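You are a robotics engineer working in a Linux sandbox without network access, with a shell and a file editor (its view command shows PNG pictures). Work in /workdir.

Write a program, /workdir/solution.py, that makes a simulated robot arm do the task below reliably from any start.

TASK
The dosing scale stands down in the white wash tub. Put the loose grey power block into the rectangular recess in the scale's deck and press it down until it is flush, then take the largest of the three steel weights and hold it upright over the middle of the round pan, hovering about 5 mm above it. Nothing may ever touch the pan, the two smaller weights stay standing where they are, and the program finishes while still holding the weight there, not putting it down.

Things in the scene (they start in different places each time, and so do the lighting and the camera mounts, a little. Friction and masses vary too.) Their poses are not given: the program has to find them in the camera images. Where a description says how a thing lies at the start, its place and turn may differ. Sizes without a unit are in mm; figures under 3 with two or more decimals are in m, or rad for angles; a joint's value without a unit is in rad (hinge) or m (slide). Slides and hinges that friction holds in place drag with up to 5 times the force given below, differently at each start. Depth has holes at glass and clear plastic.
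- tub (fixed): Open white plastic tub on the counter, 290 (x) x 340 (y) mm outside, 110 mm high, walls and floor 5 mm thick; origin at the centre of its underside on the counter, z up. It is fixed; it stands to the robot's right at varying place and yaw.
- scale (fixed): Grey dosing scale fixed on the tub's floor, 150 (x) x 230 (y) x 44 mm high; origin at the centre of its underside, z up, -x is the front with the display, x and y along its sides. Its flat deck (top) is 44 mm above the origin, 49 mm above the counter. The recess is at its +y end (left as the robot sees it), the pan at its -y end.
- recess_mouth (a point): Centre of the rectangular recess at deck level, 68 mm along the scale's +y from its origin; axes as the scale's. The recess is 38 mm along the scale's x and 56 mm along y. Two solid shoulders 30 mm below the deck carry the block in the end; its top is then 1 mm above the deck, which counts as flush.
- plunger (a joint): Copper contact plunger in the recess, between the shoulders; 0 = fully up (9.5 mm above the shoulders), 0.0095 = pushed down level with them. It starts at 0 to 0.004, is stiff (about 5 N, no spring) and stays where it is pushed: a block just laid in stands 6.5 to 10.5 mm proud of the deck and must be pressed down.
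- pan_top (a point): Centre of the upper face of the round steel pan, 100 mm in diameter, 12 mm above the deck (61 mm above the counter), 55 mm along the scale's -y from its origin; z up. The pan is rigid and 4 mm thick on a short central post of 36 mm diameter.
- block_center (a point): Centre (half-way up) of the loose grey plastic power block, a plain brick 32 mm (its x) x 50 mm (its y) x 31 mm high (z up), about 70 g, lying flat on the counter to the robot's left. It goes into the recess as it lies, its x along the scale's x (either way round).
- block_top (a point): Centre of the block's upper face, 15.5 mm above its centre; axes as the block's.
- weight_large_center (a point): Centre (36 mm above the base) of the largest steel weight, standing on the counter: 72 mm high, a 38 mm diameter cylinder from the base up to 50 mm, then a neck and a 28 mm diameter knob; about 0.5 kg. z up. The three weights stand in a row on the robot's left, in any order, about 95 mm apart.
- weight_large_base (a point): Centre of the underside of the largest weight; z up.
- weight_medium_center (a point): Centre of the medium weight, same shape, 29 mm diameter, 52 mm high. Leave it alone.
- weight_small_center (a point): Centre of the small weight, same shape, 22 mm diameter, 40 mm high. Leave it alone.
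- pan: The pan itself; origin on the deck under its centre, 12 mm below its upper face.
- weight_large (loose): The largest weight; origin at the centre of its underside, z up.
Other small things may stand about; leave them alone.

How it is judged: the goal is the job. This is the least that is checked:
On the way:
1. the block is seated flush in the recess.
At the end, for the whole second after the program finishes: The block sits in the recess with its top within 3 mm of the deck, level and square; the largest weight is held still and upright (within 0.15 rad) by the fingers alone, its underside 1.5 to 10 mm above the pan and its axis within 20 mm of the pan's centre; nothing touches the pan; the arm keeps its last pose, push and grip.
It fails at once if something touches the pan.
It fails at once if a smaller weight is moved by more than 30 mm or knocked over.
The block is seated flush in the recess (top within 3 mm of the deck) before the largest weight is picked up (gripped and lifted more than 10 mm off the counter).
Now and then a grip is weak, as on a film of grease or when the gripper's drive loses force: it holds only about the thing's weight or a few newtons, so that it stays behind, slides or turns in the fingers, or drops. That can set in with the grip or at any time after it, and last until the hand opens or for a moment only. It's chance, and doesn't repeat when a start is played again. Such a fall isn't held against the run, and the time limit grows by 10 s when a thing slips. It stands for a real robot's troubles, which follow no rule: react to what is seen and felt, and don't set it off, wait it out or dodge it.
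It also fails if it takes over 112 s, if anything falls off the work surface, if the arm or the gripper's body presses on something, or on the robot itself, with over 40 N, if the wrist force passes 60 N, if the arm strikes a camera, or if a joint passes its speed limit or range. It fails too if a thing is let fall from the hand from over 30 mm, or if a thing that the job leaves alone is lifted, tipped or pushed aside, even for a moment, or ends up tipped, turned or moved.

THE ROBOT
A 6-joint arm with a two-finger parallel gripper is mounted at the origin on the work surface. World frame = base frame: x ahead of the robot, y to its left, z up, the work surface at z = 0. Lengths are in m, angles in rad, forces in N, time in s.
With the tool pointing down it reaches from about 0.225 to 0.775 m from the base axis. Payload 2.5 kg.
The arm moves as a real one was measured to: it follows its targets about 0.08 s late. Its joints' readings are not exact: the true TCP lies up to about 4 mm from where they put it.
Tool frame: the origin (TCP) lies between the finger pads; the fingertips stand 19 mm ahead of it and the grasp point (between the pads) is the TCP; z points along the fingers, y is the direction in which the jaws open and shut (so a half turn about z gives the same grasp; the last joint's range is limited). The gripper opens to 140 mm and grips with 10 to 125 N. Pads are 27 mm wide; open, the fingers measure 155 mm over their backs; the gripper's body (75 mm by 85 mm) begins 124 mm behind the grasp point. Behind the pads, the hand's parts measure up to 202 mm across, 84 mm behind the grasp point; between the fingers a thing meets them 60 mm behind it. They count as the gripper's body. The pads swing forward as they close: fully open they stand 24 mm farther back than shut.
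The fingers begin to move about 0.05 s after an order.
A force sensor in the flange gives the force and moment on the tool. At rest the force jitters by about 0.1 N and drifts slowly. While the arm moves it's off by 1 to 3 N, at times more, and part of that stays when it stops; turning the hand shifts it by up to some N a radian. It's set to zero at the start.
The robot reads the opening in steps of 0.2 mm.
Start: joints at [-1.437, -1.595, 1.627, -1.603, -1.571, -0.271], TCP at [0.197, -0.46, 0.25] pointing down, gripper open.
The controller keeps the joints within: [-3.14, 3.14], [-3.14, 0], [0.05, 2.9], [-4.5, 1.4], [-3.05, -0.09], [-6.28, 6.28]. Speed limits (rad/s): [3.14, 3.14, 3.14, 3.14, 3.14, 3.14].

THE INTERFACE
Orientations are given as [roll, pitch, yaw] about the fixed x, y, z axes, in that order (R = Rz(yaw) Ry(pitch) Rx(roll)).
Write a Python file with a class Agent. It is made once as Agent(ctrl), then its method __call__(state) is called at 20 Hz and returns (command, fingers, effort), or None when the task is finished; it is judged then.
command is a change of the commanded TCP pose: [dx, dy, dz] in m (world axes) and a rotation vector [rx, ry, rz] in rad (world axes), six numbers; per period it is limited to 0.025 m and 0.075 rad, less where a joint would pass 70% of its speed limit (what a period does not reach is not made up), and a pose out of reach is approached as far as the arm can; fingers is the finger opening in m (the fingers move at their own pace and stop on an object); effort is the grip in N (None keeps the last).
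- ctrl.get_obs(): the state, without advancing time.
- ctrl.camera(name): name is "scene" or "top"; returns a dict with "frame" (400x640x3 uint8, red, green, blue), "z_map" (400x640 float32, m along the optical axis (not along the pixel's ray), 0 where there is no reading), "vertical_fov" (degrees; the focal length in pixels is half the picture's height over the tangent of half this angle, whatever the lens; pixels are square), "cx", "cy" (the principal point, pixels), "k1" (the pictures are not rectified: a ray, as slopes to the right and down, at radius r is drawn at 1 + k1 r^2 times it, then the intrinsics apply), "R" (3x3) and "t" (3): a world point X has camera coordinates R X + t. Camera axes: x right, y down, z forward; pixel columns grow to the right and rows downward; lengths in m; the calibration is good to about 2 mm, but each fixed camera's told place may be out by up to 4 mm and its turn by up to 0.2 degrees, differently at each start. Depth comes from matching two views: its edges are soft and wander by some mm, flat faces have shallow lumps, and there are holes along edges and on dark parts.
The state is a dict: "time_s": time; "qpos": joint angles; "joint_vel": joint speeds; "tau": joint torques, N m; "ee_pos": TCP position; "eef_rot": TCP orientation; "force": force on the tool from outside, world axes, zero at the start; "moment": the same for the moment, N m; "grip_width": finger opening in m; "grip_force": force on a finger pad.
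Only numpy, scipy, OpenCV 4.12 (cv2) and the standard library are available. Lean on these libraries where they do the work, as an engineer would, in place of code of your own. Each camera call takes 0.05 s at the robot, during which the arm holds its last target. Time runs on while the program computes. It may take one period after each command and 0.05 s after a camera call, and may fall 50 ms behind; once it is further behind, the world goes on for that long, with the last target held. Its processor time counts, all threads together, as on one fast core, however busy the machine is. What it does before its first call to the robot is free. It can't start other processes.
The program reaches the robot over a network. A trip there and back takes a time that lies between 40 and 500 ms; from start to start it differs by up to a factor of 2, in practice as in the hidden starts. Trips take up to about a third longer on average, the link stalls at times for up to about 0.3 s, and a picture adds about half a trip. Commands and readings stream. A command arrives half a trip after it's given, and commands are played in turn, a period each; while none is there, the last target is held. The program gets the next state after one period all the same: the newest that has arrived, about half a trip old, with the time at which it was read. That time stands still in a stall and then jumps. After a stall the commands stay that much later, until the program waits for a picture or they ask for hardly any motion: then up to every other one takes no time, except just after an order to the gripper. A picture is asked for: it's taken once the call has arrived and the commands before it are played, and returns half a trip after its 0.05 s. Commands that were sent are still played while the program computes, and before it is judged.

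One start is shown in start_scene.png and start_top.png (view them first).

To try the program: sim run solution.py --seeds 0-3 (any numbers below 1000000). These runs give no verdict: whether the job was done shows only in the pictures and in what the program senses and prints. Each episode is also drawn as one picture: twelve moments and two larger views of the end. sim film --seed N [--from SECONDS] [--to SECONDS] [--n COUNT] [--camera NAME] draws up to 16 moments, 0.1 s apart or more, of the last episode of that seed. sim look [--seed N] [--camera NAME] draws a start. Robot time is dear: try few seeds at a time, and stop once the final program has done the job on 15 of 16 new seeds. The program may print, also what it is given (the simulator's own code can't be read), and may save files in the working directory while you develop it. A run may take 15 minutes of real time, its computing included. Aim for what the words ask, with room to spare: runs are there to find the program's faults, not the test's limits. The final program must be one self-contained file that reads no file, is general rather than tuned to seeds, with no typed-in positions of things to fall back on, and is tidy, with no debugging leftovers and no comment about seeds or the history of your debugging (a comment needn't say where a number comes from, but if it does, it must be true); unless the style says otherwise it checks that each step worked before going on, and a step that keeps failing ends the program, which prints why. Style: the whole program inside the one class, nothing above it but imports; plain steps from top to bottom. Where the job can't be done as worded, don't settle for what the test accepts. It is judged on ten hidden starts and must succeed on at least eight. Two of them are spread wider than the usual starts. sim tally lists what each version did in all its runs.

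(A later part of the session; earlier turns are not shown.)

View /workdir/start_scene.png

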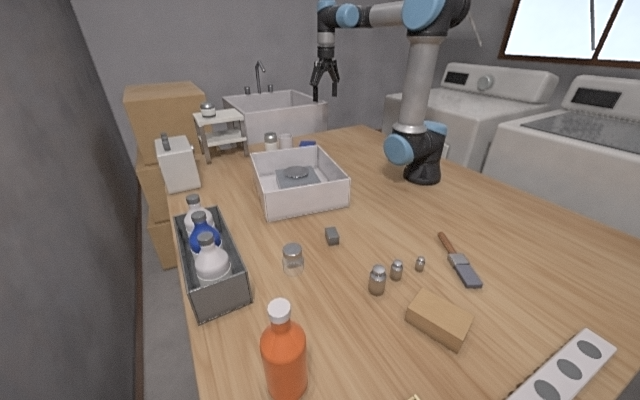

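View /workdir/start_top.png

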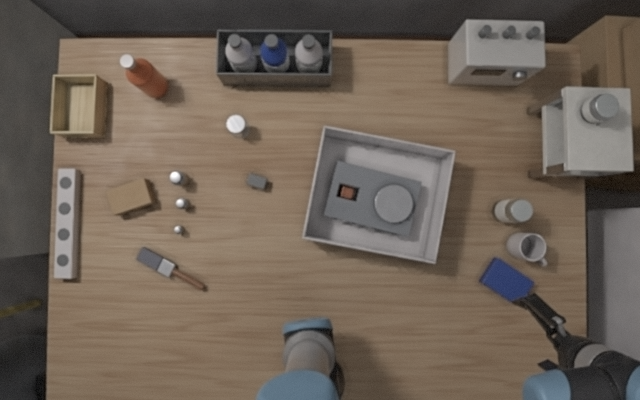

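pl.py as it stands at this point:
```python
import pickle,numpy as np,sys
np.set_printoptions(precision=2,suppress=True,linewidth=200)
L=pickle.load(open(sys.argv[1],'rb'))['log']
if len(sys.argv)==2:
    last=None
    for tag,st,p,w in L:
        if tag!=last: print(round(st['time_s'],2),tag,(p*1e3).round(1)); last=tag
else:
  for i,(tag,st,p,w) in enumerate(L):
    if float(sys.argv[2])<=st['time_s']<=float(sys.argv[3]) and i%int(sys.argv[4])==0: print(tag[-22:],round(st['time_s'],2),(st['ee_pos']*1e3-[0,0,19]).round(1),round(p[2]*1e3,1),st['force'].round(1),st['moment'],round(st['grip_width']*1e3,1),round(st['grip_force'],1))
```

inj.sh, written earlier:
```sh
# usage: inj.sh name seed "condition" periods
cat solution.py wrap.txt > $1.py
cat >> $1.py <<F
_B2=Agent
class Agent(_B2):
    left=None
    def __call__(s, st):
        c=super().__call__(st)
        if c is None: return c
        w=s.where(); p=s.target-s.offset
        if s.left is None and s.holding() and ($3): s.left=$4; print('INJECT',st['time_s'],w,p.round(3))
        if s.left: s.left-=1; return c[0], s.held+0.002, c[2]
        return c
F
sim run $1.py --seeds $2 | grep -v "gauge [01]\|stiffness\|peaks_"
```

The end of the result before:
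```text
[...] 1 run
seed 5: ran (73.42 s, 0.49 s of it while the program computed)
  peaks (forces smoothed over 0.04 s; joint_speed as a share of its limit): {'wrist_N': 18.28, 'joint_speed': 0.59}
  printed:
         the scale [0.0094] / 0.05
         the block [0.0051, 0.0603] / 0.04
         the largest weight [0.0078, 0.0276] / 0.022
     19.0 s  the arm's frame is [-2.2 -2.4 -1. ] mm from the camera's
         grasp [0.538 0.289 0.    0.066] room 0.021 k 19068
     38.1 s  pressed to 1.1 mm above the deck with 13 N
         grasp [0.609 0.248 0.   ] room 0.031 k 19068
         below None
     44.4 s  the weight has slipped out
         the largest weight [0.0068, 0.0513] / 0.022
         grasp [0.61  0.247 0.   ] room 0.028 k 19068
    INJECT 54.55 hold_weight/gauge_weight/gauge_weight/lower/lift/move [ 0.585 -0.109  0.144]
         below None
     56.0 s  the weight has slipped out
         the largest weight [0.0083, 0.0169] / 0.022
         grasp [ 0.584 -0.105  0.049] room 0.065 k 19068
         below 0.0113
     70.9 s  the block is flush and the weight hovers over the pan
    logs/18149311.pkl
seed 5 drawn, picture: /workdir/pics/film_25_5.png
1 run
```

```bash
cd /workdir; sim film --seed 3 --from 46 --to 61 --n 16; python3 pl.py logs/18149311.pkl 42 44.6 2
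```

```text
picture: /workdir/pics/part_1_3.png
asp/grasp/grip/fingers 42.04 [606.5 245.9  11. ] 11.0 [ 2.9 -6.3  0.4] [-0.41 -0.2   0.19] 69.9 0.0
asp/grasp/grip/fingers 42.14 [606.5 245.9  11. ] 11.0 [ 2.8 -6.1  0.5] [-0.42 -0.18  0.18] 69.9 0.0
asp/grasp/grip/fingers 42.22 [606.5 245.9  11. ] 11.0 [ 3.1 -6.4  0.5] [-0.41 -0.19  0.19] 69.9 0.0
asp/grasp/grip/fingers 42.33 [606.5 245.9  11. ] 11.0 [ 2.9 -6.2  0.5] [-0.42 -0.18  0.18] 49.7 0.0
asp/grasp/grip/fingers 42.42 [606.6 246.   11.2] 11.0 [ 3.5 -5.8  2.5] [-0.26 -0.35  0.18] 37.3 15.7
asp/grasp/grip/fingers 42.54 [606.6 246.   11.2] 11.0 [ 3.2 -5.8  1.1] [-0.29 -0.29  0.17] 37.3 15.5
eight/travel/lift/move 42.63 [606.5 245.9  11.1] 17.8 [ 2.6 -6.1  0.9] [-0.44 -0.09  0.16] 37.3 11.1
eight/travel/lift/move 42.73 [606.5 245.9  11.1] 35.7 [ 2.3 -6.1  0.9] [-0.46 -0.08  0.17] 37.3 11.1
eight/travel/lift/move 42.82 [606.5 245.9  11.1] 61.0 [ 2.5 -6.1  0.8] [-0.45 -0.08  0.17] 37.3 11.1
eight/travel/lift/move 42.92 [606.5 245.9  11.1] 90.0 [ 2.7 -6.2  0.6] [-0.44 -0.12  0.16] 37.3 9.4
eight/travel/lift/move 43.01 [606.3 245.9  11.8] 119.1 [ 3.7 -5.4 -2.2] [-0.23 -0.42  0.18] 37.3 9.0
eight/travel/lift/move 43.09 [606.1 245.9  17.9] 144.4 [ 3.4 -4.9 -2.9] [-0.22 -0.4   0.17] 37.3 7.9
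eight/travel/lift/move 43.24 [606.2 245.9  46.9] 162.3 [ 3.  -6.3 -1.4] [-0.48 -0.12  0.2 ] 36.8 7.0
ge_weight/lower/settle 43.34 [606.5 245.9  74.3] 162.3 [ 3.6 -5.9 -0.8] [-0.39 -0.19  0.18] 32.0 0.0
ge_weight/lower/settle 43.44 [606.6 246.  103.7] 162.3 [ 2.9 -5.7  0.6] [-0.36 -0.2   0.19] 32.0 0.0
ge_weight/lower/settle 43.53 [606.7 246.  129.1] 162.3 [ 2.8 -6.7  0.6] [-0.38 -0.17  0.17] 32.0 0.0
ge_weight/lower/settle 43.59 [606.8 246.  143.3] 162.3 [ 2.8 -7.4  0.2] [-0.4  -0.2   0.18] 32.0 0.0
ge_weight/lower/settle 43.69 [607.  246.1 160.3] 162.3 [ 3.6 -7.3  3.1] [-0.4  -0.21  0.18] 32.0 0.0
ight/gauge_weight/feel 43.8 [606.7 246.  162.6] 162.3 [ 2.8 -6.2 -0.3] [-0.4  -0.18  0.19] 32.0 0.0
ight/gauge_weight/feel 43.92 [606.5 245.9 162.3] 162.3 [ 2.6 -6.5 -0.1] [-0.42 -0.18  0.19] 32.0 0.0
ight/gauge_weight/feel 44.0 [606.5 245.9 162.3] 162.3 [ 2.8 -6.6 -0.4] [-0.4  -0.19  0.18] 32.0 0.0
ight/gauge_weight/feel 44.09 [606.5 245.9 162.3] 162.3 [ 2.9 -6.6 -0. ] [-0.41 -0.19  0.19] 32.0 0.0
gauge_weight/push/feel 44.24 [606.5 245.9 162.3] 162.3 [ 2.8 -6.6 -0.1] [-0.41 -0.19  0.17] 32.0 0.0
gauge_weight/push/feel 44.33 [606.5 245.9 162.3] 162.3 [ 2.7 -6.4 -0.2] [-0.41 -0.19  0.19] 32.0 0.0
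again/travel/lift/move 44.43 [606.5 245.9 162.3] 163.3 [ 3.  -6.4 -0.1] [-0.4  -0.19  0.18] 32.0 0.0
again/travel/lift/move 44.54 [606.5 245.9 162.3] 168.0 [ 2.7 -6.6 -0.1] [-0.42 -0.19  0.18] 32.0 0.0
```

View /workdir/pics/part_1_3.png

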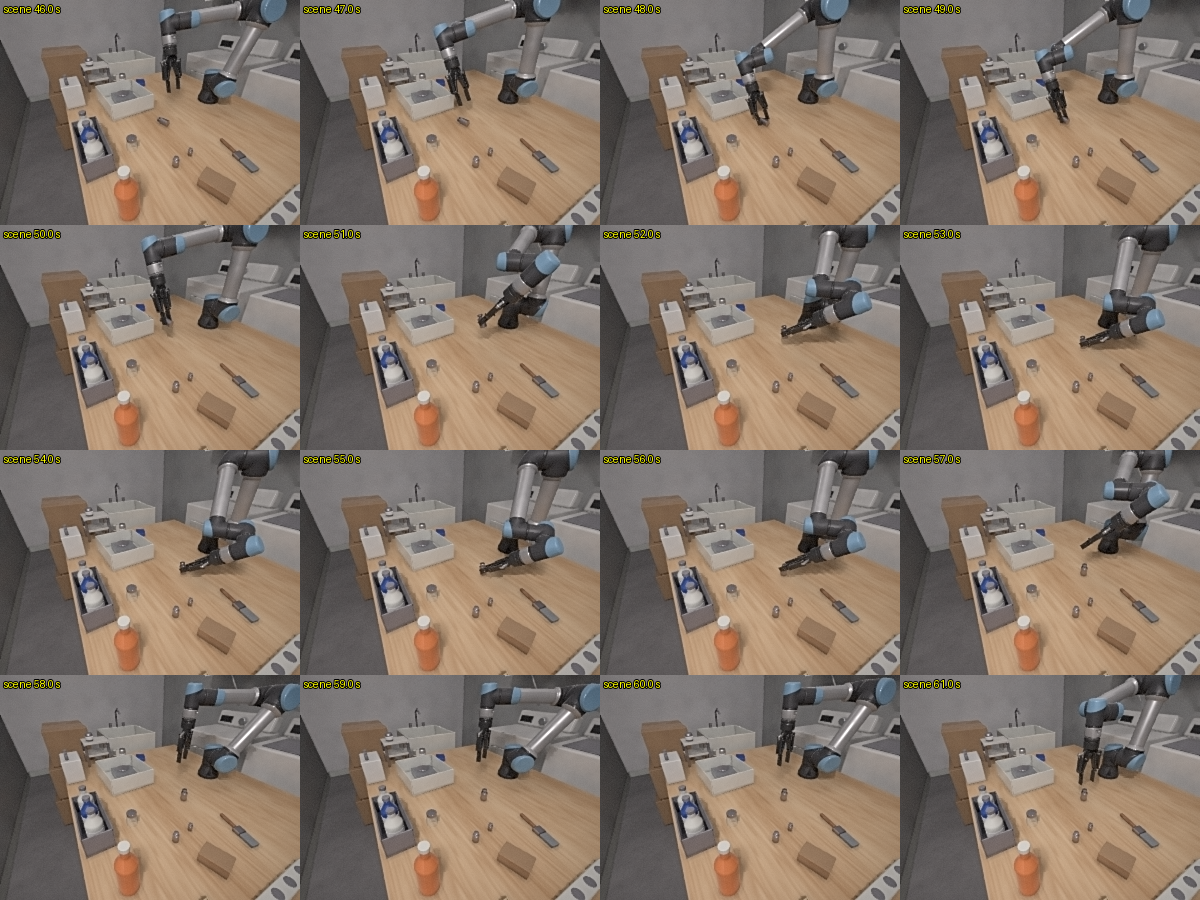

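```bash
cd /workdir; 
bash inj.sh iD 6 "'fetch_weight/travel/move' in w and p[1]<0.15" 2 > D.txt &
bash inj.sh iF 7 "'hover_weight/lower' in w" 3 > F.txt &
bash inj.sh iH 4 "'lay_in_block/travel/move' in w and p[1]<-0.19" 4 > H.txt &
cat solution.py wrap.txt > iG.py; cat >> iG.py <<'E'
_B2=Agent
class Agent(_B2):
    n=0
    def seat_block(s, view, block):
        yield from s.tip_over(view, block, s.BLOCK, 0.010, 0.45)
        s.slipped=True
        yield from super().seat_block(view, block)
    def lay_in_block(s, view, block):
        s.n+=1
        if s.n==1: return False
        b=block.copy(); b[:2]+=s.turn(b[3])@(0,0.0055)
        return (yield from super().lay_in_block(view,b))
E
sim run iG.py --seeds 3 > G.txt; wait; cat D.txt F.txt H.txt G.txt
```

```text
seed 6: ran (97.66 s, 0.47 s of it while the program computed)
  peaks (forces smoothed over 0.04 s; joint_speed as a share of its limit): {'wrist_N': 18.81, 'joint_speed': 0.42}
  printed:
         the scale [0.0121] / 0.05
         the block [0.0068, 0.0581] / 0.04
         the largest weight [0.0115, 0.0253] / 0.022
     18.4 s  the arm's frame is [-1.2  0.3 -1. ] mm from the camera's
         grasp [ 0.384  0.257  0.    -0.547] room 0.071 k 19682
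     37.4 s  pressed to 1.1 mm above the deck with 13 N
         grasp [0.534 0.268 0.   ] room 0.040 k 19682
    INJECT 43.4333 hold_weight/fetch_weight/travel/move [0.545 0.147 0.17 ]
         below None
     45.3 s  the weight has slipped out
         the fallen weight [0.0094, 1.2029] / 0.05
     47.0 s  the weight lies on its side
         grasp [0.616 0.063 0.    4.258] room 0.020 k 19682
         the fallen weight [0.0099, 1.2057] / 0.05
     56.5 s  the weight lies on its side
         grasp [0.617 0.066 0.    4.432] room 0.028 k 19682
         the fallen weight [0.0139, 1.2076] / 0.05
     65.7 s  the weight lies on its side
         grasp [0.616 0.07  0.    4.459] room 0.035 k 19682
         the largest weight [0.0066] / 0.022
         grasp [0.48  0.128 0.   ] room 0.083 k 19682
         below 0.0124
     95.3 s  the block is flush and the weight hovers over the pan
    logs/18349604.pkl
seed 6 drawn, picture: /workdir/pics/film_27_6.png
1 run
seed 7: ran (72.29 s, 0.2 s of it while the program computed)
  peaks (forces smoothed over 0.04 s; joint_speed as a share of its limit): {'wrist_N': 43.23, 'joint_speed': 0.42}
  printed:
         the scale [0.009] / 0.05
         the block [0.0085, 0.0618] / 0.04
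         the largest weight [0.0122, 0.0249] / 0.022
     19.0 s  the arm's frame is [-2.   0.2 -1.4] mm from the camera's
         grasp [ 0.4    0.211  0.    -0.245] room 0.086 k 29610
     39.1 s  pressed to 1.1 mm above the deck with 16 N
         grasp [0.506 0.417 0.   ] room 0.034 k 29610
         below 0.0117
    INJECT 52.975 hold_weight/hover_weight/lower/lift/move [ 0.457 -0.168  0.087]
     55.2 s  the weight does not hang free
         below None
     61.0 s  the weight has shifted in the fingers
         below 0.0122
     69.9 s  the block is flush and the weight hovers over the pan
    logs/18297928.pkl
seed 7 drawn, picture: /workdir/pics/film_29_7.png
1 run
seed 4: ran (58.3 s, 0.33 s of it while the program computed)
  peaks (forces smoothed over 0.04 s; joint_speed as a share of its limit): {'wrist_N': 13.99, 'joint_speed': 0.42}
  printed:
         the scale [0.003] / 0.05
         the block [0.016, 0.0555] / 0.04
         the largest weight [0.0082, 0.0254] / 0.022
     19.1 s  the arm's frame is [ 1.5 -0.7 -0.6] mm from the camera's
         grasp [ 0.477  0.147  0.    -0.423] room 0.115 k 13456
    INJECT 25.8833 seat_block/lay_in_block/travel/move [ 0.66  -0.192  0.17 ]
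     27.5 s  the block has slipped out
         the block [0.0092, 0.0496] / 0.04
     30.3 s  the block has fallen into the recess
     39.4 s  pressed to 1.2 mm above the deck with 9 N
         grasp [0.424 0.435 0.   ] room 0.027 k 13456
         below 0.0123
     55.7 s  the block is flush and the weight hovers over the pan
    logs/18264008.pkl
seed 4 drawn, picture: /workdir/pics/film_28_4.png
1 run
seed 3: ran (108.01 s, 0.47 s of it while the program computed)
  peaks (forces smoothed over 0.04 s; joint_speed as a share of its limit): {'wrist_N': 30.12, 'joint_speed': 0.51}
  printed:
         the scale [0.0083] / 0.05
         the block [0.0047, 0.0555] / 0.04
         the largest weight [0.0118, 0.0305] / 0.022
     17.1 s  the arm's frame is [-3.5  1.4 -0.9] mm from the camera's
         grasp [ 0.539  0.108  0.    -0.015] room 0.077 k 18635
         the block [0.0094, 0.0536] / 0.04
     34.8 s  the block stands on its end
         grasp [0.368 0.16  0.    0.333] room 0.054 k 18635
         the block [0.009, 0.0577] / 0.04
         grasp [0.366 0.163 0.    0.37 ] room 0.057 k 18635
     59.7 s  the block met the rim
     61.0 s  the block met the rim
     62.5 s  the block met the rim
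         the block [0.0108, 0.0574] / 0.04
         grasp [0.37  0.155 0.    0.386] room 0.044 k 18635
     81.4 s  the block met the rim
     91.1 s  pressed to 1.1 mm above the deck with 12 N
         grasp [0.388 0.343 0.   ] room 0.044 k 18635
         below 0.0124
    105.7 s  the block is flush and the weight hovers over the pan
    logs/18331454.pkl
seed 3 drawn, picture: /workdir/pics/film_26_3.png
1 run
```

```bash
cd /workdir; python3 pl.py logs/18349604.pkl 50.5 54 2; echo; python3 pl.py logs/18297928.pkl 52.8 62 4; echo;  python3 pl.py logs/18331454.pkl 56 63 3; sim film --seed 6 --from 49 --to 56 --n 8
```

View /workdir/pics/film_26_3.png

```text
/grasp/lower/lift/move 50.58 [615.1  63.1 162.3] 89.0 [-4.   0.1  3.4] [-0.37 -0.58 -0.06] 65.8 0.0
/grasp/lower/lift/move 50.68 [615.1  63.1 150.7] 67.4 [-4.2 -0.1  2.6] [-0.37 -0.57 -0.07] 65.8 0.0
/grasp/lower/lift/move 50.77 [615.1  63.1 137.3] 47.3 [-3.5  0.6  2.1] [-0.38 -0.58 -0.08] 65.8 0.0
/grasp/lower/lift/move 50.86 [615.1  63.1 119.8] 30.1 [-4.  -0.9  2.1] [-0.4  -0.61 -0.04] 65.8 0.0
/grasp/lower/lift/move 50.98 [615.1  63.1  93.4] 17.1 [-4.4  0.3  1.3] [-0.39 -0.61 -0.06] 65.8 0.0
/grasp/lower/lift/move 51.06 [615.   63.1  77.1] 10.0 [-4.4  1.1  2.7] [-0.41 -0.6  -0.07] 65.8 0.0
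asp/grasp/lower/settle 51.18 [614.9  63.2  51.3] 9.0 [-4.5  0.9  1.3] [-0.41 -0.64 -0.06] 65.8 0.0
asp/grasp/lower/settle 51.28 [614.9  63.2  33.4] 9.0 [-4.2  0.5  0.1] [-0.41 -0.65 -0.07] 65.8 0.0
asp/grasp/lower/settle 51.38 [614.8  63.2  20.9] 9.0 [-3.8  0.6  2.2] [-0.4  -0.61 -0.07] 65.8 0.0
asp/grasp/lower/settle 51.49 [614.7  63.2  11.7] 9.0 [-4.   1.   0.9] [-0.42 -0.68 -0.06] 65.8 0.0
asp/grasp/lower/settle 51.58 [614.7  63.2   9.1] 9.0 [-4.   0.6  1.2] [-0.41 -0.65 -0.07] 65.8 0.0
asp/grasp/grip/fingers 51.69 [614.9  63.2   9. ] 9.0 [-4.1  0.4  1.7] [-0.39 -0.62 -0.07] 65.8 0.0
asp/grasp/grip/fingers 51.78 [614.9  63.2   9. ] 9.0 [-4.   0.9  1.7] [-0.39 -0.63 -0.08] 65.8 0.0
asp/grasp/grip/fingers 51.88 [614.9  63.2   9. ] 9.0 [-4.3  0.5  1.6] [-0.4  -0.62 -0.07] 65.8 0.0
asp/grasp/grip/fingers 51.98 [614.9  63.2   9. ] 9.0 [-4.   0.7  1.6] [-0.38 -0.63 -0.07] 64.9 0.0
asp/grasp/grip/fingers 52.04 [614.9  63.2   9. ] 9.0 [-4.3  0.6  1.4] [-0.39 -0.63 -0.07] 49.7 0.0
asp/grasp/grip/fingers 52.08 [614.9  62.9   9. ] 9.0 [-4.1 -1.3  3.3] [-0.8  -0.49  0.11] 39.3 0.3
asp/grasp/grip/fingers 52.28 [615.   63.2   9.1] 9.0 [-2.5  1.   2.5] [-0.11 -0.64 -0.17] 36.6 18.6
asp/grasp/grip/fingers 52.38 [615.   63.2   9.1] 9.0 [-3.8  0.8  2.4] [-0.27 -0.55 -0.09] 36.6 18.6
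_down/travel/lift/move 52.47 [615.   63.2   9.1] 15.9 [-3.4  0.8  2.4] [-0.28 -0.53 -0.09] 36.6 18.6
_down/travel/lift/move 52.58 [615.   63.2   9.1] 34.0 [-3.7  0.5  2.8] [-0.28 -0.53 -0.09] 36.6 18.6
_down/travel/lift/move 52.67 [615.   63.2   9.1] 59.6 [-3.6  0.9  2.6] [-0.28 -0.53 -0.09] 36.6 18.6
_down/travel/lift/move 52.76 [614.9  63.2   9.3] 89.0 [-3.6  0.8 -0.9] [-0.45 -0.95 -0.11] 36.6 18.4
_down/travel/lift/move 52.88 [614.6  63.3  15.8] 118.4 [-4.3  1.7 -1. ] [-0.36 -0.88 -0.14] 36.6 15.5
/set_down/lower/settle 52.96 [614.5  63.3  28.3] 131.9 [-6.1 -3.6  3.3] [-1.09  0.1   0.38] 33.1 5.3
/set_down/lower/settle 53.08 [615.4  63.1  55.7] 131.9 [-3.1  0.1  6.6] [-0.27 -0.45 -0.08] 32.0 0.0
/set_down/lower/settle 53.17 [614.6  63.2  71.6] 131.9 [-3.2  0.4 -0.6] [-0.46 -0.74 -0.05] 32.0 0.0
/set_down/lower/settle 53.29 [615.   63.1 105.2] 131.9 [-5.   0.3  3.2] [-0.38 -0.59 -0.08] 32.0 0.0
/set_down/lower/settle 53.38 [615.5  63.1 126.7] 131.9 [-3.8  0.6  7.7] [-0.25 -0.36 -0.06] 32.0 0.0
/set_down/lower/settle 53.43 [615.7  63.1 131.8] 131.9 [-4.4  0.8  3.6] [-0.34 -0.51 -0.07] 32.0 0.0
ver/set_down/push/feel 53.52 [615.1  63.1 132.2] 131.9 [-4.2  0.8  2.2] [-0.4  -0.6  -0.06] 32.0 0.0
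ver/set_down/push/feel 53.67 [614.9  63.2 131.9] 131.9 [-4.   0.6  2.4] [-0.4  -0.59 -0.07] 32.0 0.0
again/travel/lift/move 53.78 [614.9  63.2 131.9] 133.5 [-4.   0.5  2.4] [-0.4  -0.59 -0.07] 32.0 0.0
again/travel/lift/move 53.88 [614.9  63.2 131.9] 143.7 [-4.   0.5  2.6] [-0.4  -0.59 -0.08] 32.0 0.0
again/travel/lift/move 53.98 [614.9  63.2 131.9] 157.3 [-4.1  0.7  2.5] [-0.4  -0.59 -0.07] 32.0 0.0

ight/hover_weight/move 52.91 [ 457.1 -100.2   86.2] 86.6 [ 1.1 -0.6 -6.4] [-0.03  0.01 -0.01] 37.5 15.2
weight/lower/lift/move 53.12 [ 455.8 -144.1   86.2] 80.5 [-0.4 -0.3 -4.8] [-0.23  0.02 -0.02] 37.5 15.2
er_weight/lower/settle 53.33 [ 455.1 -166.5   86.1] 76.6 [-0.6 -2.5 -4.9] [-0.31  0.02 -0.02] 37.5 15.2
er_weight/lower/settle 53.5 [ 455.4 -168.    83. ] 76.6 [ 0.1 -0.5  0.8] [-0.04 -0.02 -0.02] 39.1 0.1
er_weight/lower/settle 53.69 [ 456.3 -168.8   78.9] 76.6 [-7.   0.6 33.4] [ 0.74  2.29 -0.03] 37.3 17.0
er_weight/lower/settle 53.92 [ 456.3 -168.9   78.7] 76.6 [-7.7  1.4 34.5] [ 0.89  2.57 -0.03] 37.3 17.2
er_weight/lower/settle 54.13 [ 456.3 -168.9   78.7] 76.6 [-7.7  1.5 34.6] [ 0.89  2.58 -0.05] 37.3 17.2
er_weight/lower/settle 54.33 [ 456.3 -168.9   78.7] 76.6 [-7.8  1.5 34.3] [ 0.9   2.58 -0.05] 37.3 17.2
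er_weight/lower/settle 54.53 [ 456.3 -168.9   78.7] 76.6 [-7.7  1.6 34.4] [ 0.89  2.57 -0.04] 37.3 17.2
er_weight/lower/settle 54.73 [ 456.3 -168.9   78.7] 76.6 [-7.6  1.3 34.3] [ 0.91  2.58 -0.04] 37.3 17.2
er_weight/lower/settle 54.82 [ 456.3 -168.9   78.7] 76.6 [-7.8  1.4 34.1] [ 0.89  2.56 -0.05] 37.3 17.2
ight/hover_weight/feel 55.11 [ 456.3 -168.9   78.7] 76.6 [-7.8  1.4 34.2] [ 0.9   2.57 -0.05] 37.3 17.2
eight/travel/lift/move 55.3 [ 456.3 -168.9   78.7] 97.3 [-7.6  1.3 34.4] [ 0.9   2.58 -0.05] 37.3 17.2
eight/travel/lift/move 55.51 [ 456.3 -168.9   78.7] 138.3 [-7.8  1.6 34.4] [ 0.89  2.56 -0.05] 37.3 17.2
eight/travel/lift/move 55.66 [ 455.1 -167.8   80.6] 167.1 [-0.1 -0.6 -4.3] [ 0.06  0.08 -0.01] 37.3 15.2
old_weight/travel/move 55.92 [ 455.1 -167.7  119.6] 168.6 [ 0.6 -1.5 -3.8] [-0.04  0.02 -0.01] 37.3 15.2
old_weight/travel/move 56.12 [ 455.3 -167.9  156.1] 168.6 [-0.5 -0.5 -4. ] [-0.03  0.02 -0.  ] 37.3 15.2
old_weight/travel/move 56.33 [ 455.3 -164.5  168.3] 168.6 [ 0.5 -3.4 -5. ] [-0.46  0.01 -0.02] 37.3 15.2
old_weight/travel/move 56.51 [ 456.1 -136.3  168.2] 168.6 [-0.5 -3.  -5.7] [-0.21 -0.01 -0.01] 37.3 15.2
weight/lower/lift/move 56.73 [457.6 -85.2 168.2] 150.3 [ 0.4 -1.6 -4.7] [ 0.08 -0.01  0.01] 37.3 15.2
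weight/lower/lift/move 56.93 [458.5 -49.3 168.3] 126.1 [ 0.9  0.5 -5.3] [ 0.39 -0.03 -0.01] 37.3 15.2
ge_weight/lower/settle 57.12 [458.9 -44.9 160.9] 124.6 [ 0.2 -1.  -3.3] [-0.04 -0.02 -0.01] 37.3 15.2
ge_weight/lower/settle 57.33 [458.7 -44.9 138. ] 124.6 [ 1.2 -0.5 -4.8] [-0.05 -0.06  0.  ] 37.3 15.2
ge_weight/lower/settle 57.52 [458.3 -44.8 124.4] 124.6 [-0.2 -1.9 -5.9] [-0.05  0.01 -0.02] 37.3 15.2
ight/gauge_weight/feel 57.73 [458.6 -44.8 124.2] 124.6 [ 0.4 -1.2 -5. ] [-0.05 -0.02 -0.01] 37.3 15.2
weight/lower/lift/move 57.88 [458.6 -44.8 124.2] 121.9 [ 0.4 -1.4 -4.9] [-0.06 -0.   -0.  ] 37.3 15.2
weight/lower/lift/move 58.12 [458.6 -44.8 124.2] 114.5 [ 0.6 -1.5 -4.8] [-0.05 -0.01 -0.01] 37.3 15.2
weight/lower/lift/move 58.3 [458.6 -44.9 122.3] 104.3 [ 0.2 -1.2 -4.7] [-0.05 -0.   -0.  ] 37.3 15.2
weight/lower/lift/move 58.49 [458.6 -44.8 116. ] 92.7 [ 0.4 -1.3 -4.9] [-0.06 -0.01 -0.01] 37.3 15.2
weight/lower/lift/move 58.73 [458.6 -44.9 104.1] 81.2 [ 0.8 -1.7 -4.8] [-0.05 -0.01 -0.01] 37.3 15.2
weight/lower/lift/move 58.88 [458.6 -44.8  95.9] 71.6 [ 0.3 -0.9 -4.9] [-0.04 -0.   -0.01] 37.3 15.2
weight/lower/lift/move 59.12 [458.6 -44.8  82.4] 65.2 [ 0.3 -0.8 -4.4] [-0.06 -0.02 -0.02] 37.3 15.2
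ge_weight/lower/settle 59.33 [458.5 -44.8  72.1] 63.6 [-0.2 -1.7 -5. ] [-0.06 -0.01 -0.01] 37.3 15.2
ge_weight/lower/settle 59.53 [459.9 -45.3  67.4] 63.6 [-8.3  2.4 39.1] [ 1.22  3.09 -0.  ] 37.3 18.7
ge_weight/lower/settle 59.7 [460.  -45.5  65.8] 63.6 [-10.    2.   41.1] [ 1.08  3.72 -0.03] 37.3 19.6
ge_weight/lower/settle 59.92 [460.  -45.5  65.8] 63.6 [-10.6   2.1  42. ] [ 1.16  3.99 -0.03] 37.3 19.6
ge_weight/lower/settle 60.11 [460.  -45.5  65.8] 63.6 [-10.6   2.4  41.9] [ 1.15  3.99 -0.02] 37.3 19.6
ge_weight/lower/settle 60.3 [460.  -45.5  65.8] 63.6 [-10.9   2.1  41.9] [ 1.15  4.   -0.03] 37.3 19.6
ge_weight/lower/settle 60.5 [460.  -45.5  65.8] 63.6 [-10.5   2.2  41.6] [ 1.14  4.   -0.03] 37.3 19.6
ge_weight/lower/settle 60.72 [460.  -45.5  65.8] 63.6 [-10.8   2.2  42. ] [ 1.15  4.   -0.03] 37.3 19.6
ight/gauge_weight/feel 60.92 [460.  -45.5  65.8] 63.6 [-10.7   2.1  41.8] [ 1.15  3.99 -0.02] 37.3 19.6
weight/release/fingers 61.08 [460.  -45.5  65.8] 63.6 [-10.8   2.1  42. ] [ 1.15  3.99 -0.03] 37.3 19.6
weight/release/fingers 61.33 [460.  -45.5  65.8] 63.6 [-10.6   2.1  41.7] [ 1.15  3.99 -0.03] 37.3 19.6
weight/lower/lift/move 61.52 [458.9 -45.   63.8] 62.9 [ 0.2 -1.3 -0.3] [-0.04 -0.   -0.02] 54.1 0.0
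ld_weight/lower/settle 61.72 [458.9 -45.   63.6] 60.6 [ 0.3 -1.2 -0.2] [-0.04 -0.02 -0.  ] 54.1 0.0
ld_weight/lower/settle 61.88 [458.9 -45.   63.6] 60.6 [ 0.7 -1.3  0.2] [-0.04 -0.02 -0.  ] 54.1 0.0

ck/lay_in_block/settle 56.06 [ 563.  -187.5   82.2] 70.1 [-2.5 -2.3 -0.2] [-0.03  0.04  0.01] 30.8 20.1
ck/lay_in_block/settle 56.19 [ 562.9 -187.5   75.3] 70.1 [-2.4 -2.2 -1.5] [-0.04  0.03  0.03] 30.8 20.1
ck/lay_in_block/settle 56.33 [ 563.3 -187.5   71. ] 70.1 [-3.3  0.1 10.2] [ 0.59  0.38 -0.01] 30.8 21.1
ck/lay_in_block/settle 56.49 [ 563.4 -187.6   70.9] 70.1 [-3.4 -0.4  9.3] [ 0.48  0.48 -0.02] 30.8 21.1
ck/lay_in_block/settle 56.64 [ 563.4 -187.6   70.9] 70.1 [-3.1 -0.2  9.1] [ 0.48  0.47 -0.02] 30.8 21.1
ck/lay_in_block/settle 56.78 [ 563.4 -187.6   70.9] 70.1 [-3.4 -0.3  9. ] [ 0.48  0.47 -0.01] 30.8 21.1
ck/lay_in_block/settle 56.95 [ 563.4 -187.6   70.9] 70.1 [-3.3 -0.2  8.9] [ 0.47  0.48 -0.02] 30.8 21.1
ck/lay_in_block/settle 57.1 [ 563.4 -187.6   70.9] 70.1 [-3.3 -0.2  9. ] [ 0.47  0.47 -0.01] 30.8 21.1
ck/lay_in_block/settle 57.25 [ 563.4 -187.6   70.9] 70.1 [-3.4 -0.3  9.1] [ 0.47  0.47 -0.01] 30.8 21.1
ck/lay_in_block/settle 57.42 [ 563.4 -187.6   70.9] 70.1 [-3.2 -0.1  9.1] [ 0.48  0.48 -0.01] 30.8 21.1
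lay_in_block/push/feel 57.55 [ 563.4 -187.6   70.9] 70.1 [-3.1 -0.1  9.1] [ 0.48  0.47 -0.01] 30.8 21.1
lock/lay_in_block/push 57.72 [ 563.4 -187.6   70.9] 69.7 [-3.4 -0.2  8.7] [ 0.47  0.48 -0.02] 30.8 21.1
lock/lay_in_block/push 57.85 [ 563.4 -187.6   70.9] 69.3 [-3.3 -0.5  9.2] [ 0.47  0.47 -0.01] 30.8 21.1
lock/lay_in_block/push 57.99 [ 563.4 -187.6   70.9] 69.3 [-3.2  0.2  9.7] [ 0.57  0.56 -0.01] 30.8 21.1
lock/lay_in_block/push 58.15 [ 563.6 -187.6   70.4] 68.8 [-3.   0.7 11.5] [0.76 0.28 0.  ] 30.8 21.3
lock/lay_in_block/push 58.29 [ 563.6 -187.6   70.4] 68.8 [-3.2  0.9 11.6] [ 0.76  0.35 -0.  ] 30.8 21.3
lock/lay_in_block/push 58.45 [ 563.6 -187.6   70.3] 68.6 [-3.   1.2 12.2] [0.97 0.25 0.  ] 30.8 21.4
lock/lay_in_block/push 58.55 [ 563.7 -187.5   70. ] 68.4 [-2.6  1.2 12.5] [0.93 0.18 0.02] 30.8 21.4
lock/lay_in_block/push 58.76 [ 563.7 -187.5   70. ] 68.3 [-3.2  1.3 12.7] [ 0.95  0.27 -0.  ] 30.8 21.4
lock/lay_in_block/push 58.91 [ 563.7 -187.5   69.7] 68.1 [-2.5  0.8 11.2] [0.77 0.04 0.03] 30.8 21.3
lock/lay_in_block/push 59.06 [ 563.7 -187.5   69.5] 67.9 [-2.8  1.4 12.5] [0.86 0.09 0.02] 30.8 21.4
lock/lay_in_block/push 59.21 [ 563.7 -187.5   69.5] 67.9 [-2.5  1.  11.3] [0.81 0.07 0.02] 30.8 21.3
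lock/lay_in_block/push 59.35 [ 563.7 -187.5   69.2] 67.6 [-2.6  1.4 12.5] [ 1.   -0.01  0.01] 30.8 21.5
lock/lay_in_block/push 59.51 [ 563.7 -187.5   69.1] 67.5 [-2.8  1.4 12.8] [0.98 0.07 0.02] 30.8 21.5
lock/lay_in_block/push 59.63 [ 563.8 -187.5   69. ] 67.4 [-2.4  2.2 12.4] [1.03 0.05 0.03] 30.8 21.4
lay_in_block/lift/move 59.79 [ 563.8 -187.4   68.8] 70.1 [-2.6  2.4 13.1] [1.17 0.01 0.02] 30.8 21.5
lock/lay_in_block/move 59.96 [ 563.8 -187.4   68.7] 70.1 [-2.7  2.4 13.4] [1.13 0.02 0.02] 30.8 21.5
ck/lay_in_block/settle 60.09 [ 563.5 -187.6   69.2] 70.1 [-2.  -2.1  0.8] [-0.16 -0.15  0.03] 30.8 20.5
ck/lay_in_block/settle 60.25 [ 563.  -185.8   70. ] 70.1 [-3.1 -1.6 -2.1] [-0.05  0.04  0.02] 30.8 20.3
lay_in_block/push/feel 60.4 [ 563.1 -183.5   70. ] 70.1 [-2.8 -2.3 -2. ] [-0.04  0.04  0.02] 30.8 20.3
lock/lay_in_block/push 60.54 [ 563.1 -183.5   70. ] 69.7 [-2.7 -2.3 -1.8] [-0.06  0.02  0.02] 30.8 20.3
lock/lay_in_block/push 60.72 [ 563.1 -183.5   70. ] 68.5 [-3.  -2.3 -2. ] [-0.05  0.03  0.01] 30.8 20.3
lock/lay_in_block/push 60.85 [ 563.1 -183.5   69.9] 68.3 [-2.6 -2.4 -1.7] [-0.04  0.05  0.02] 30.8 20.3
lay_in_block/lift/move 61.0 [ 563.2 -183.5   69. ] 68.9 [-3.5 -0.6  3. ] [0.22 0.31 0.  ] 30.8 20.7
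lock/lay_in_block/move 61.15 [ 563.3 -183.6   68.8] 70.1 [-4.3 -0.5  6. ] [ 0.35  0.59 -0.02] 30.8 21.0
lock/lay_in_block/move 61.29 [ 563.4 -183.6   68.6] 70.1 [-4.6  0.4  9.8] [ 0.55  0.66 -0.03] 30.8 21.3
ck/lay_in_block/settle 61.35 [ 563.4 -183.6   68.9] 70.1 [-3.3 -2.3  3.5] [-0.2   0.15  0.02] 30.8 20.8
ck/lay_in_block/settle 61.58 [ 562.9 -188.    70. ] 70.1 [-2.3 -2.5 -0.8] [-0.13  0.03  0.01] 30.8 20.3
ck/lay_in_block/settle 61.75 [ 562.8 -190.1   70. ] 70.1 [-2.4 -1.8 -1.2] [-0.06  0.04  0.02] 30.8 20.3
lay_in_block/push/feel 61.91 [ 562.7 -191.5   70. ] 70.1 [-2.9 -1.3 -1.4] [-0.04  0.04  0.01] 30.8 20.3
lock/lay_in_block/push 62.07 [ 562.7 -191.5   70. ] 69.7 [-2.6 -1.3 -1.2] [-0.03  0.03  0.02] 30.8 20.3
lock/lay_in_block/push 62.21 [ 562.7 -191.5   70. ] 68.5 [-2.5 -1.4 -1.3] [-0.02  0.03  0.02] 30.8 20.3
lock/lay_in_block/push 62.36 [ 562.7 -191.5   69.9] 68.3 [-2.8 -1.3 -1.2] [-0.03  0.03  0.02] 30.8 20.3
lay_in_block/lift/move 62.46 [ 562.7 -191.5   69.2] 68.9 [-3.3 -0.4  2.7] [0.21 0.24 0.  ] 30.8 20.7
_down/travel/lift/move 62.62 [ 563.  -191.6   69. ] 76.4 [-4.9  0.3  8.6] [ 0.43  0.67 -0.01] 30.8 21.1
_down/travel/lift/move 62.8 [ 563.1 -191.6   68.9] 102.7 [-5.4  1.2 12.2] [ 0.67  0.89 -0.02] 30.8 21.5
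_down/travel/lift/move 62.96 [ 562.6 -191.4   70.9] 136.4 [-2.6 -1.3 -2.3] [-0.03  0.05  0.02] 30.8 20.3
picture: /workdir/pics/part_2_6.png
```

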